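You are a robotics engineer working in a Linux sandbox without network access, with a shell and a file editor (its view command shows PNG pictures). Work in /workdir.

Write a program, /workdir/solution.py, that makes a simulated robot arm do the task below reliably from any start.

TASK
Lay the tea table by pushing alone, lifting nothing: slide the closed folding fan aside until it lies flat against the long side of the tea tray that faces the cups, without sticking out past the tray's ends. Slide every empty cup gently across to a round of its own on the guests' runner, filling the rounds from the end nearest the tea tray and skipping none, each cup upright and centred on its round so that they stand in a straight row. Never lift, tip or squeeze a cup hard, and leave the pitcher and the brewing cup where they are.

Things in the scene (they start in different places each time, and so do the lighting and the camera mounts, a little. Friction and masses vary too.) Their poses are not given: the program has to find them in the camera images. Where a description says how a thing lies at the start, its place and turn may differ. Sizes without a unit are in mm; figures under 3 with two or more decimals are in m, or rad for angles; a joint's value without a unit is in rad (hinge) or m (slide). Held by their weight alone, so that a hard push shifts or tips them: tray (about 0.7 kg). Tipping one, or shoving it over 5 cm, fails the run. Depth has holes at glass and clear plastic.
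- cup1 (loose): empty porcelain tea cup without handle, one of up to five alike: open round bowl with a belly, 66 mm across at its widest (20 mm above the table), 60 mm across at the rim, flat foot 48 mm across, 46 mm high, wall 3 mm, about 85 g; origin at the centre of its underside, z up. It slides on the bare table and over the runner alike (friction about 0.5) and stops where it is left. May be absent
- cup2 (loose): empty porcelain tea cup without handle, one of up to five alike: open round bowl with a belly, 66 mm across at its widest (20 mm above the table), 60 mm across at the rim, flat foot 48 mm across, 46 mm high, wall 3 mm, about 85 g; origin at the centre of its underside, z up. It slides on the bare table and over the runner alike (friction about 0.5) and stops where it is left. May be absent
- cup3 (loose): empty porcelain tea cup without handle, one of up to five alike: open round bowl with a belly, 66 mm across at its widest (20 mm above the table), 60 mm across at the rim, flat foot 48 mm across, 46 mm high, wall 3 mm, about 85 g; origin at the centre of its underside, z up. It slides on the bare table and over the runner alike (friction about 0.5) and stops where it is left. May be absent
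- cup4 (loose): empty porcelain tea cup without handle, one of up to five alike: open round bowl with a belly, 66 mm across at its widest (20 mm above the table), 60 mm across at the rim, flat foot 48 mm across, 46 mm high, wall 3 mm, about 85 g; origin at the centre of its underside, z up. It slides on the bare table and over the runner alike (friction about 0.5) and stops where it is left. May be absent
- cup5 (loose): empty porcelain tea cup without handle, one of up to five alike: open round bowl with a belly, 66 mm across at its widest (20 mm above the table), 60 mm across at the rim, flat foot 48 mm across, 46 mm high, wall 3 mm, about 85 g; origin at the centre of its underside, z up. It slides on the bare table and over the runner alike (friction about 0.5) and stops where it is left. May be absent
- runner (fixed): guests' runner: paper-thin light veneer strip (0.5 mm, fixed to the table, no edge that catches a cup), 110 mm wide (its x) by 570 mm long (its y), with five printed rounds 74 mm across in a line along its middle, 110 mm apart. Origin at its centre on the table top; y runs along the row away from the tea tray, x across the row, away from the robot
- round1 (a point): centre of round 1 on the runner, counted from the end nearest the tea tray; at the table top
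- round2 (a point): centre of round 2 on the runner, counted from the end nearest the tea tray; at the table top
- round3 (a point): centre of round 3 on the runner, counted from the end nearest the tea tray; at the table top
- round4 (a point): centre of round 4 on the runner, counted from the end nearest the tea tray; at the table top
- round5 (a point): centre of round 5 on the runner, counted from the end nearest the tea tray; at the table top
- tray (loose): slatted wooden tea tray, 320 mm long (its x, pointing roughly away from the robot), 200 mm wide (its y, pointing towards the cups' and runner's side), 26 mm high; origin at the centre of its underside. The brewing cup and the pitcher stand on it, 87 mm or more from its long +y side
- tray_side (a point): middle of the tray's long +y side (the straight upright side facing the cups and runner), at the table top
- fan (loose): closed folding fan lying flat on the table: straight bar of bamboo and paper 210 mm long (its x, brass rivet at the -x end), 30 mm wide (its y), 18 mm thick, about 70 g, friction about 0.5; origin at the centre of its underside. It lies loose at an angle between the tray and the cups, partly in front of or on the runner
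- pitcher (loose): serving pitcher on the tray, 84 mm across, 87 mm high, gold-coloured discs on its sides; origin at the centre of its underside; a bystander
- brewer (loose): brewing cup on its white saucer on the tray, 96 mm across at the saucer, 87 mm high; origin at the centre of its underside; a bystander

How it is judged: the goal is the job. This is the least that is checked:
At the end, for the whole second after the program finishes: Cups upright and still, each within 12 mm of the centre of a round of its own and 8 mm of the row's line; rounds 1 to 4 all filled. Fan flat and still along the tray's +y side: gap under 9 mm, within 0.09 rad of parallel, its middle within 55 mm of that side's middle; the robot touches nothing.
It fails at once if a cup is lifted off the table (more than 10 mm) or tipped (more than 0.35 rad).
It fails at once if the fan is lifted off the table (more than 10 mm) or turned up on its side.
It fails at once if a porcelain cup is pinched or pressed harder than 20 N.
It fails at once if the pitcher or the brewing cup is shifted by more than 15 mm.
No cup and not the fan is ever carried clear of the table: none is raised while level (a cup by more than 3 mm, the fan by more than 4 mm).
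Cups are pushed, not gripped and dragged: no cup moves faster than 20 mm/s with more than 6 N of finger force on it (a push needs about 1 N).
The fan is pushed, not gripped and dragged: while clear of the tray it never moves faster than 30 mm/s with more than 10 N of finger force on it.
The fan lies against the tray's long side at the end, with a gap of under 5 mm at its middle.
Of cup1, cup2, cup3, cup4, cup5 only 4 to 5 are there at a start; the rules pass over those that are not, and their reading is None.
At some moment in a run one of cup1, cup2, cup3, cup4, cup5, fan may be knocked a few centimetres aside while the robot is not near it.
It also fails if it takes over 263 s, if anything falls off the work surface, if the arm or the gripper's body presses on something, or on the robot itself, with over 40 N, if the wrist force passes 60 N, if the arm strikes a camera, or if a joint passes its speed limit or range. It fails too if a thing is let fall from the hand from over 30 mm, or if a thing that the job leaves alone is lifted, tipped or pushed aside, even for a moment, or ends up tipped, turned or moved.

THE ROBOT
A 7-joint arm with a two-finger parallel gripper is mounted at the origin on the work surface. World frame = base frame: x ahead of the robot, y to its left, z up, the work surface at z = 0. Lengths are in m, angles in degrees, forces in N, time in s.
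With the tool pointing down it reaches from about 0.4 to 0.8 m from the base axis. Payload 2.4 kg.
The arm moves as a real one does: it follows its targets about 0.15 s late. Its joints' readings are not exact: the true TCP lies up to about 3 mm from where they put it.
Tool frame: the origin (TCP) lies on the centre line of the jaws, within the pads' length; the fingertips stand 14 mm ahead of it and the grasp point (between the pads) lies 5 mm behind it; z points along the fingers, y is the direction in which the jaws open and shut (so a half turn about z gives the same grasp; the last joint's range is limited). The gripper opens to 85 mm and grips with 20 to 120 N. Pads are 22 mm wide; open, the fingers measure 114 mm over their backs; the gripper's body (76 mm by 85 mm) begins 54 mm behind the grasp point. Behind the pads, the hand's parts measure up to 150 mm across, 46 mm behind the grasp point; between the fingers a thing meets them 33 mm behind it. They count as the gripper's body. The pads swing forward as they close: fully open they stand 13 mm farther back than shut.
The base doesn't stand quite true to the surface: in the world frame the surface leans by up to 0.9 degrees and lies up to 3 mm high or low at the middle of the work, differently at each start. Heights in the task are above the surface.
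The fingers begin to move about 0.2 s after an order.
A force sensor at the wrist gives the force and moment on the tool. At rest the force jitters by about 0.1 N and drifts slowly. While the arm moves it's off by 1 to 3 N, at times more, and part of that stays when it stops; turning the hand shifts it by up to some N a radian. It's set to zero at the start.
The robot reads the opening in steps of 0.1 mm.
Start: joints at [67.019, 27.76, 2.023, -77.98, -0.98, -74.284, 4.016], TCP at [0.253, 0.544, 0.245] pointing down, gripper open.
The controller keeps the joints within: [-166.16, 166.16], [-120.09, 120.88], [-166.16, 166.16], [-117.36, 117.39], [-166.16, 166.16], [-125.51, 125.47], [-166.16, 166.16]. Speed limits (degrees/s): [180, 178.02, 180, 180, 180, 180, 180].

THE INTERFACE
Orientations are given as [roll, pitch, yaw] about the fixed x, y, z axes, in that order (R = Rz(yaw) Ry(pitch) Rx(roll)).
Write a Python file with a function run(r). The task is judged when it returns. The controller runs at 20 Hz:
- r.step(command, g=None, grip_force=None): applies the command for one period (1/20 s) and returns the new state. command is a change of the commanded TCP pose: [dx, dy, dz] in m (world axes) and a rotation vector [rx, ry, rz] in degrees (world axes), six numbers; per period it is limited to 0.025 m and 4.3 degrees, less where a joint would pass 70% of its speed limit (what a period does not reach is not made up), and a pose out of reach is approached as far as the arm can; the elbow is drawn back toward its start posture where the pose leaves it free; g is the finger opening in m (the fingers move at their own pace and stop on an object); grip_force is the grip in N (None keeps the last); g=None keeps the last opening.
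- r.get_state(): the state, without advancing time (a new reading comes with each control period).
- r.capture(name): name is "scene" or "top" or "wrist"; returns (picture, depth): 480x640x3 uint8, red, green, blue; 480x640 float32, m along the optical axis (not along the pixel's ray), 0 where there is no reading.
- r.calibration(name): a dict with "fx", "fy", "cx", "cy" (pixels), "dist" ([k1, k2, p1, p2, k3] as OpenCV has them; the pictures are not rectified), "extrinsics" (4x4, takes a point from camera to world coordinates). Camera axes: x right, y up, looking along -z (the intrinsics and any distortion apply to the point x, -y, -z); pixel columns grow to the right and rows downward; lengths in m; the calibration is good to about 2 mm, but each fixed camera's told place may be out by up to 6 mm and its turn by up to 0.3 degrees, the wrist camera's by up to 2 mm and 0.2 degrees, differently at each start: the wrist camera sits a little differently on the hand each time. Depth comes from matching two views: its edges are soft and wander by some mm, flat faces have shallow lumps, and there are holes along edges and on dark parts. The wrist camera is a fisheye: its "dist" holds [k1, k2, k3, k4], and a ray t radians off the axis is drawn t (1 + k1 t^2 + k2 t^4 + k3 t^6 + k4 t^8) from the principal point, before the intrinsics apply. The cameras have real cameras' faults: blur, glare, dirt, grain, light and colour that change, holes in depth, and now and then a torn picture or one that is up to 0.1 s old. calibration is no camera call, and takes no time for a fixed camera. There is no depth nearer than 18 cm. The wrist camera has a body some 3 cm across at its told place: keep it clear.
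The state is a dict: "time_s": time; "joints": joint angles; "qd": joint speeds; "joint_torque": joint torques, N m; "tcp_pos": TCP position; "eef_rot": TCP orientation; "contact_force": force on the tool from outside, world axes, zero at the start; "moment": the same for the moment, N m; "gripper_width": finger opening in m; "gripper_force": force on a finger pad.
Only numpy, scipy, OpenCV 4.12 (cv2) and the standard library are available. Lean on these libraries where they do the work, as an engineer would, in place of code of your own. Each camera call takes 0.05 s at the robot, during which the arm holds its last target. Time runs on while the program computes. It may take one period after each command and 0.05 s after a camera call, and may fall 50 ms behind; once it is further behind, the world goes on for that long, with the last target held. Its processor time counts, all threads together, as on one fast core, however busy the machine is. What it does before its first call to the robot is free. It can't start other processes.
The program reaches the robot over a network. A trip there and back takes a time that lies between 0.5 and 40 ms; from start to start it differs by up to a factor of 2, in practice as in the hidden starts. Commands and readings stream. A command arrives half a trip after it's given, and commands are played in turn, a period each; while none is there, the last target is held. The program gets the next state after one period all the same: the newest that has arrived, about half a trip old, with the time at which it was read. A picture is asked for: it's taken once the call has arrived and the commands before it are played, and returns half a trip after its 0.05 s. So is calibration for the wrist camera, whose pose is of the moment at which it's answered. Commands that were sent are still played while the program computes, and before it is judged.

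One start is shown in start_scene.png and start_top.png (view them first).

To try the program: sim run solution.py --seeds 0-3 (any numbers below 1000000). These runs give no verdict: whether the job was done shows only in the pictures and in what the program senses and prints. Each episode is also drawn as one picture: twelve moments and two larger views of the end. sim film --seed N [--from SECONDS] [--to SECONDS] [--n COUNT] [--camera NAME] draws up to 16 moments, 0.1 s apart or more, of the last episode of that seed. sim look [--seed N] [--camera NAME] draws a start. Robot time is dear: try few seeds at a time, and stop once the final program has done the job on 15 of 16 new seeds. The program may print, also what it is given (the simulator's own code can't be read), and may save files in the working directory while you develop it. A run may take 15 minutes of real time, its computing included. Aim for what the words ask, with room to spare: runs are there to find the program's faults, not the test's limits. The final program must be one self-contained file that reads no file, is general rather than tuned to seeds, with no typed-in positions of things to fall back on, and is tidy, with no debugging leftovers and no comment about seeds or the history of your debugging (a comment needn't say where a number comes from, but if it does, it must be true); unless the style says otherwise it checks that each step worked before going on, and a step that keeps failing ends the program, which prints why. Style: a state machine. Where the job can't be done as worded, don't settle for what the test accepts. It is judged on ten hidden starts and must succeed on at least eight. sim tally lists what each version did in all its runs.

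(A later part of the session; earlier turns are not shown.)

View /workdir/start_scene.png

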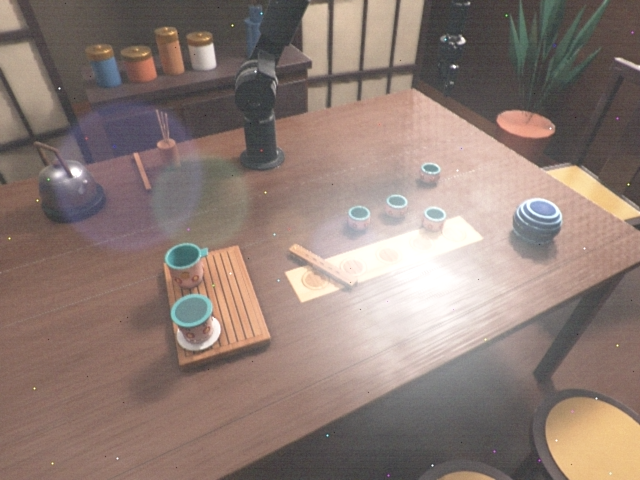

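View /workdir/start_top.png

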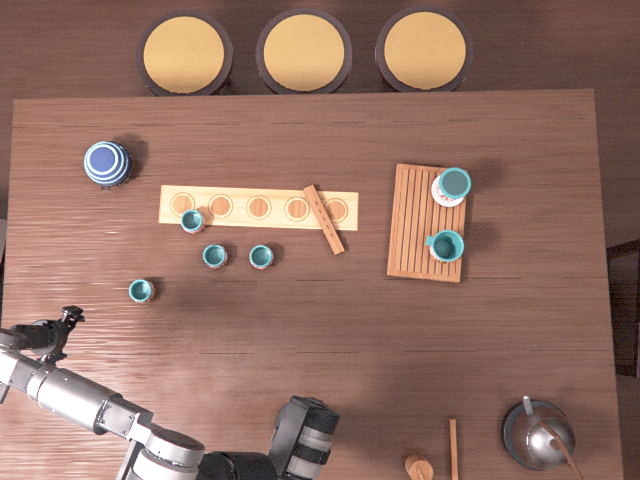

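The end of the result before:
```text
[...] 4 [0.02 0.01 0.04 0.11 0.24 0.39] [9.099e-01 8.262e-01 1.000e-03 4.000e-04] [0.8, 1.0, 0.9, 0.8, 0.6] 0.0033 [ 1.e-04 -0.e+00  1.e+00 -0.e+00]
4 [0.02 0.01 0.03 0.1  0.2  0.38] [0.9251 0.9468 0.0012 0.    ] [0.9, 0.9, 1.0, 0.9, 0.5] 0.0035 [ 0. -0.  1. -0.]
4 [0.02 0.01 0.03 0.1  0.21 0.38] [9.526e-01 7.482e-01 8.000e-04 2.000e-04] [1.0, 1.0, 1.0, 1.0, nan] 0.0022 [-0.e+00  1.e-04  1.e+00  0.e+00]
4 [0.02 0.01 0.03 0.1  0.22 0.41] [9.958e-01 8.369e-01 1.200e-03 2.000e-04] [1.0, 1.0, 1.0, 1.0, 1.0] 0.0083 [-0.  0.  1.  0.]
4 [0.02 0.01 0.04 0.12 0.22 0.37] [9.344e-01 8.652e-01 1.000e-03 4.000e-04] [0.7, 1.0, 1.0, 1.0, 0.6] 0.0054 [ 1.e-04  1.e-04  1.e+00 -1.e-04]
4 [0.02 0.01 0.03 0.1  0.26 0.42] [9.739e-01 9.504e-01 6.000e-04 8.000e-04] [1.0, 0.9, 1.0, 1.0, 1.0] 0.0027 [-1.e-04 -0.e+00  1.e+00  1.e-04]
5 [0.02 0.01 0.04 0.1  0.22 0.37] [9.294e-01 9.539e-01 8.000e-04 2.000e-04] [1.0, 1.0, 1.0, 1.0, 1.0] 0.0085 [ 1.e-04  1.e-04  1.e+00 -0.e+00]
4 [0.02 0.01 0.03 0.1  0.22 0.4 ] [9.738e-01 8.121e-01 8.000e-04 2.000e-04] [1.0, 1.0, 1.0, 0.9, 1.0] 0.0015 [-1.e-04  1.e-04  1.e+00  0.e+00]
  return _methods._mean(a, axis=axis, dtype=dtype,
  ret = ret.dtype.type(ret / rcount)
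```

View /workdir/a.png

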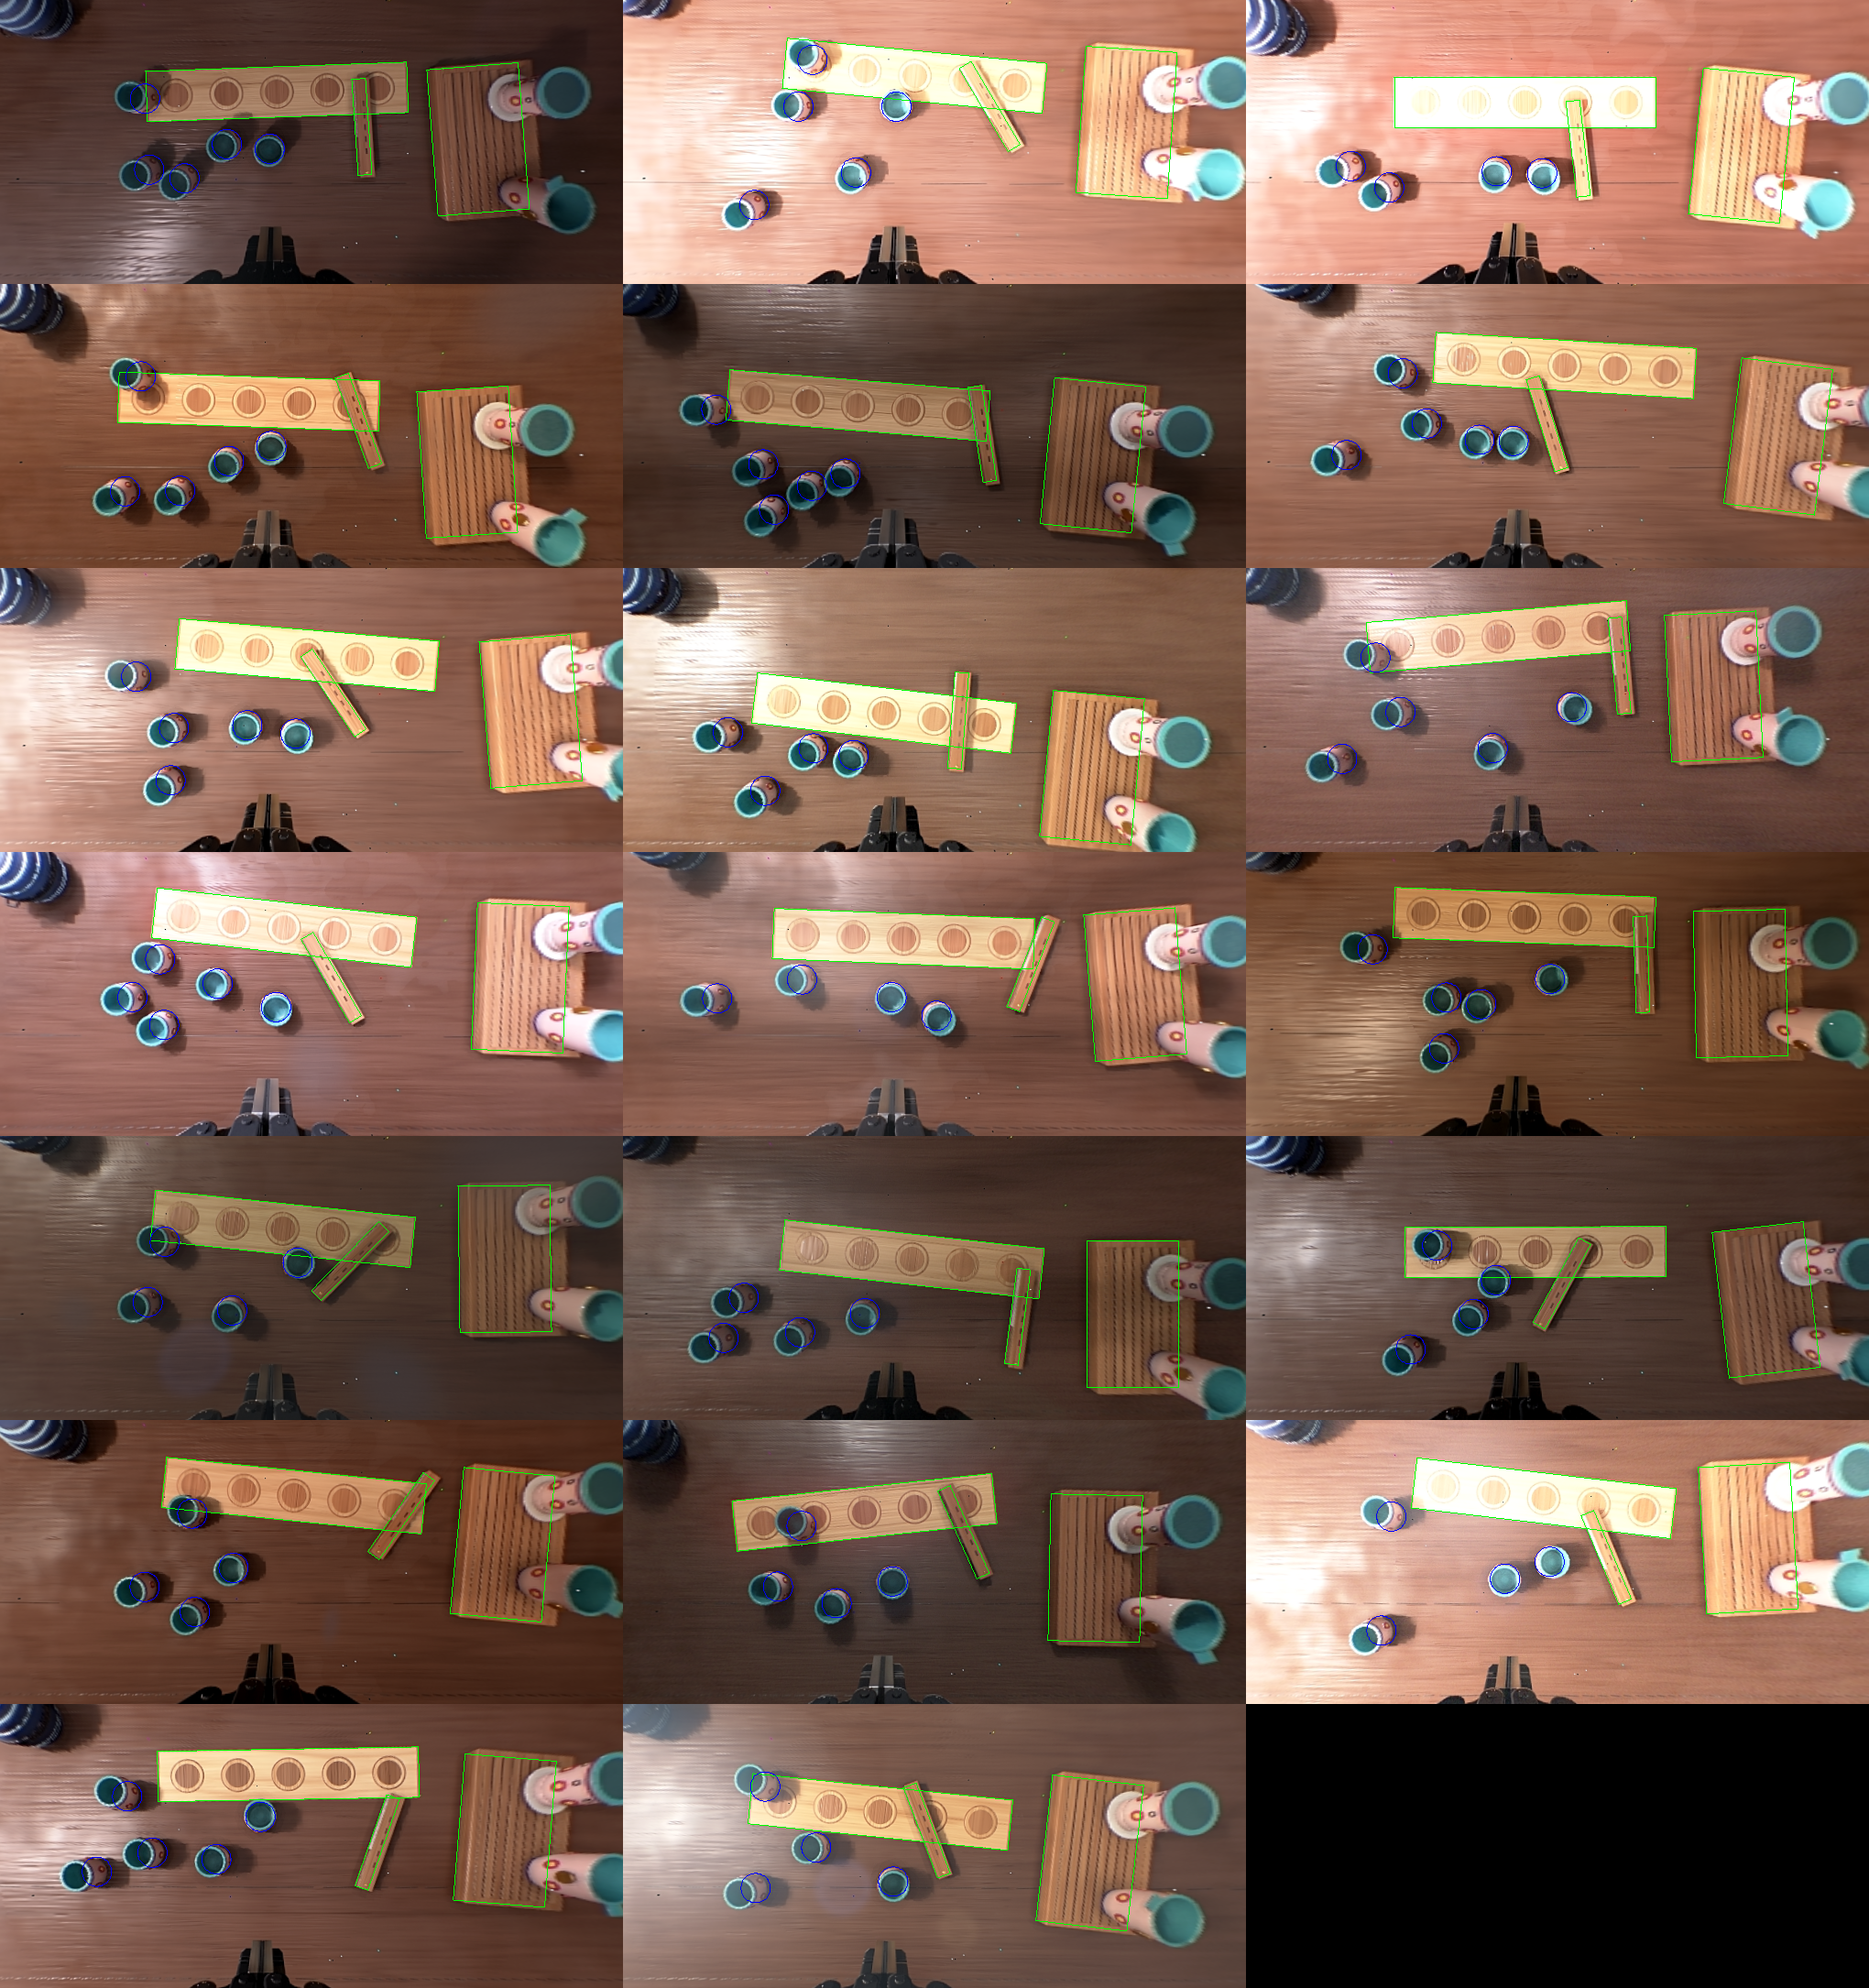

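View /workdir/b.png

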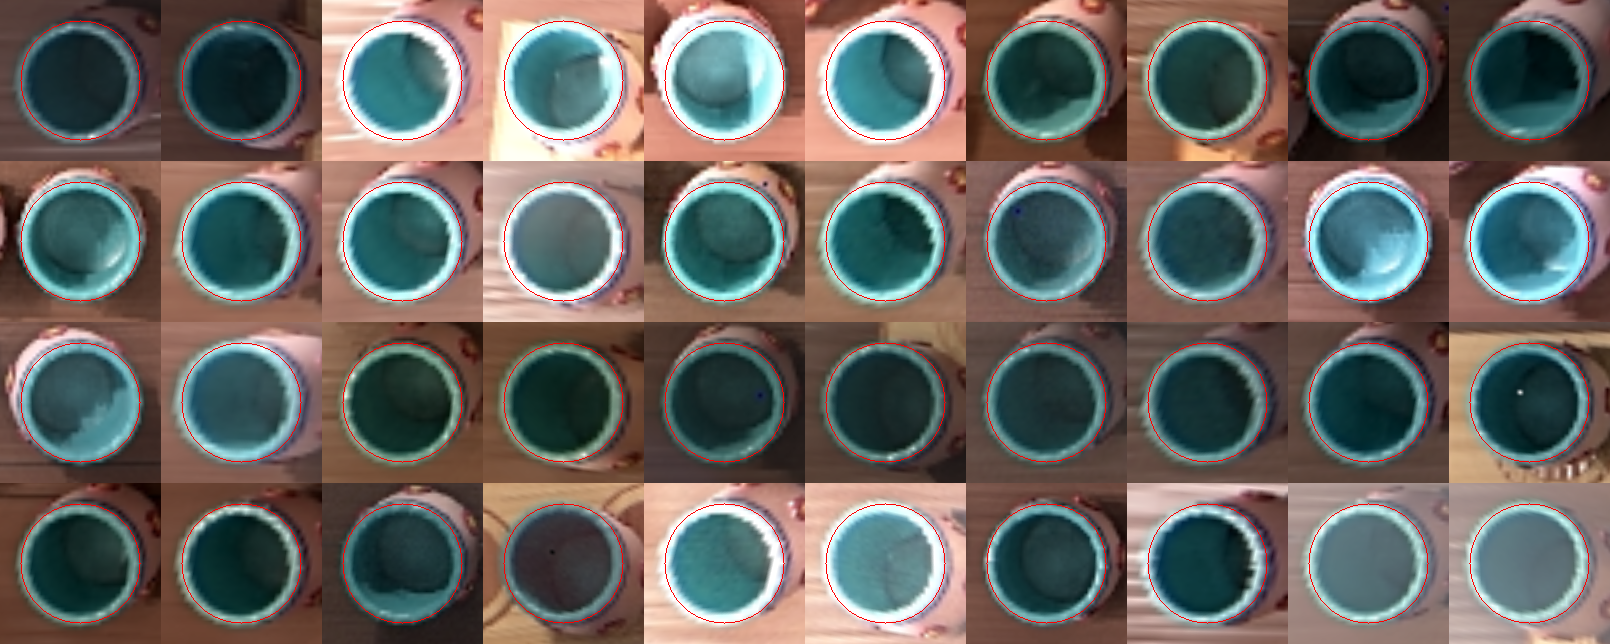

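```bash
cd /workdir; cat > cap4.py <<'E'
import numpy as np
from scipy.spatial.transform import Rotation as Ro
def run(r):
    s=r.get_state(); u=np.array([np.cos(1.35),np.sin(1.35),0])
    def go(dp,rv=np.zeros(3),n=40):
        t=np.linspace(0,1,n)
        for k in np.diff(t*t*(3-2*t)): r.step([*(dp*k),*(rv*k)],0.036)
        for i in range(6): s=r.step([0]*6)
        R=Ro.from_euler('xyz',s['eef_rot'],degrees=True).as_matrix()
        print(np.hypot(*s['tcp_pos'][:2]).round(4),s['tcp_pos'].round(4),np.degrees(np.arccos(-R[2,2])).round(2),s['joints'].round(1))
    go(u*.47+[0,0,.035]-s['tcp_pos'])
    for i in range(9): go(-u*.01,n=8)
    go(u*.06)
    go(-u*.08,np.array([-u[1],u[0],0])*15)
E
sim run cap4.py --seeds 0
```

```text
seed 0: ran (13.91 s)
  peaks (forces smoothed over 0.04 s; joint_speed as a share of its limit): {'wrist_N': 0.37, 'joint_speed': 0.15}
  printed:
    0.4707 [0.1034 0.4592 0.0363] 0.03 [  83.1   29.4   -2.  -111.5    1.5  -39.1   15.2]
    0.4605 [0.1009 0.4493 0.036 ] 0.01 [  84.    28.8   -3.  -112.8    2.3  -38.5   14.5]
    0.4506 [0.0987 0.4396 0.0361] 0.02 [  85.1   28.2   -4.1 -114.1    3.2  -37.8   13.8]
    0.4406 [0.0965 0.4299 0.0361] 0.01 [  86.5   27.7   -5.7 -115.3    4.3  -37.2   12.9]
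    0.4306 [0.0941 0.4201 0.036 ] 0.01 [  88.7   27.4   -8.2 -116.2    6.3  -36.7   11.2]
    0.4205 [0.0918 0.4104 0.0361] 0.01 [  92.3   27.7  -12.4 -116.7    9.7  -36.5    8.3]
    0.4106 [0.0897 0.4007 0.0359] 0.01 [  96.7   28.6  -17.7 -117.    14.1  -36.4    4.6]
    0.4005 [0.0875 0.3908 0.0359] 0.0 [ 101.5   29.8  -23.4 -117.1   19.2  -36.8    0.2]
    0.3904 [0.0853 0.381  0.0358] 0.02 [ 106.4   31.5  -29.4 -117.1   25.   -37.4   -4.6]
    0.3804 [0.0831 0.3712 0.0358] 0.02 [ 111.4   33.8  -35.7 -117.2   31.4  -38.6  -10.1]
    0.4401 [0.0965 0.4294 0.0358] 0.05 [ 107.5   38.3  -33.9 -108.3   30.6  -42.7   -8.9]
    0.3604 [0.0793 0.3516 0.0361] 14.98 [ 108.    39.8  -34.3 -109.3   26.1  -55.2   -6.2]
seed 0 drawn, picture: /workdir/pics/film_29_0.png
1 run
```

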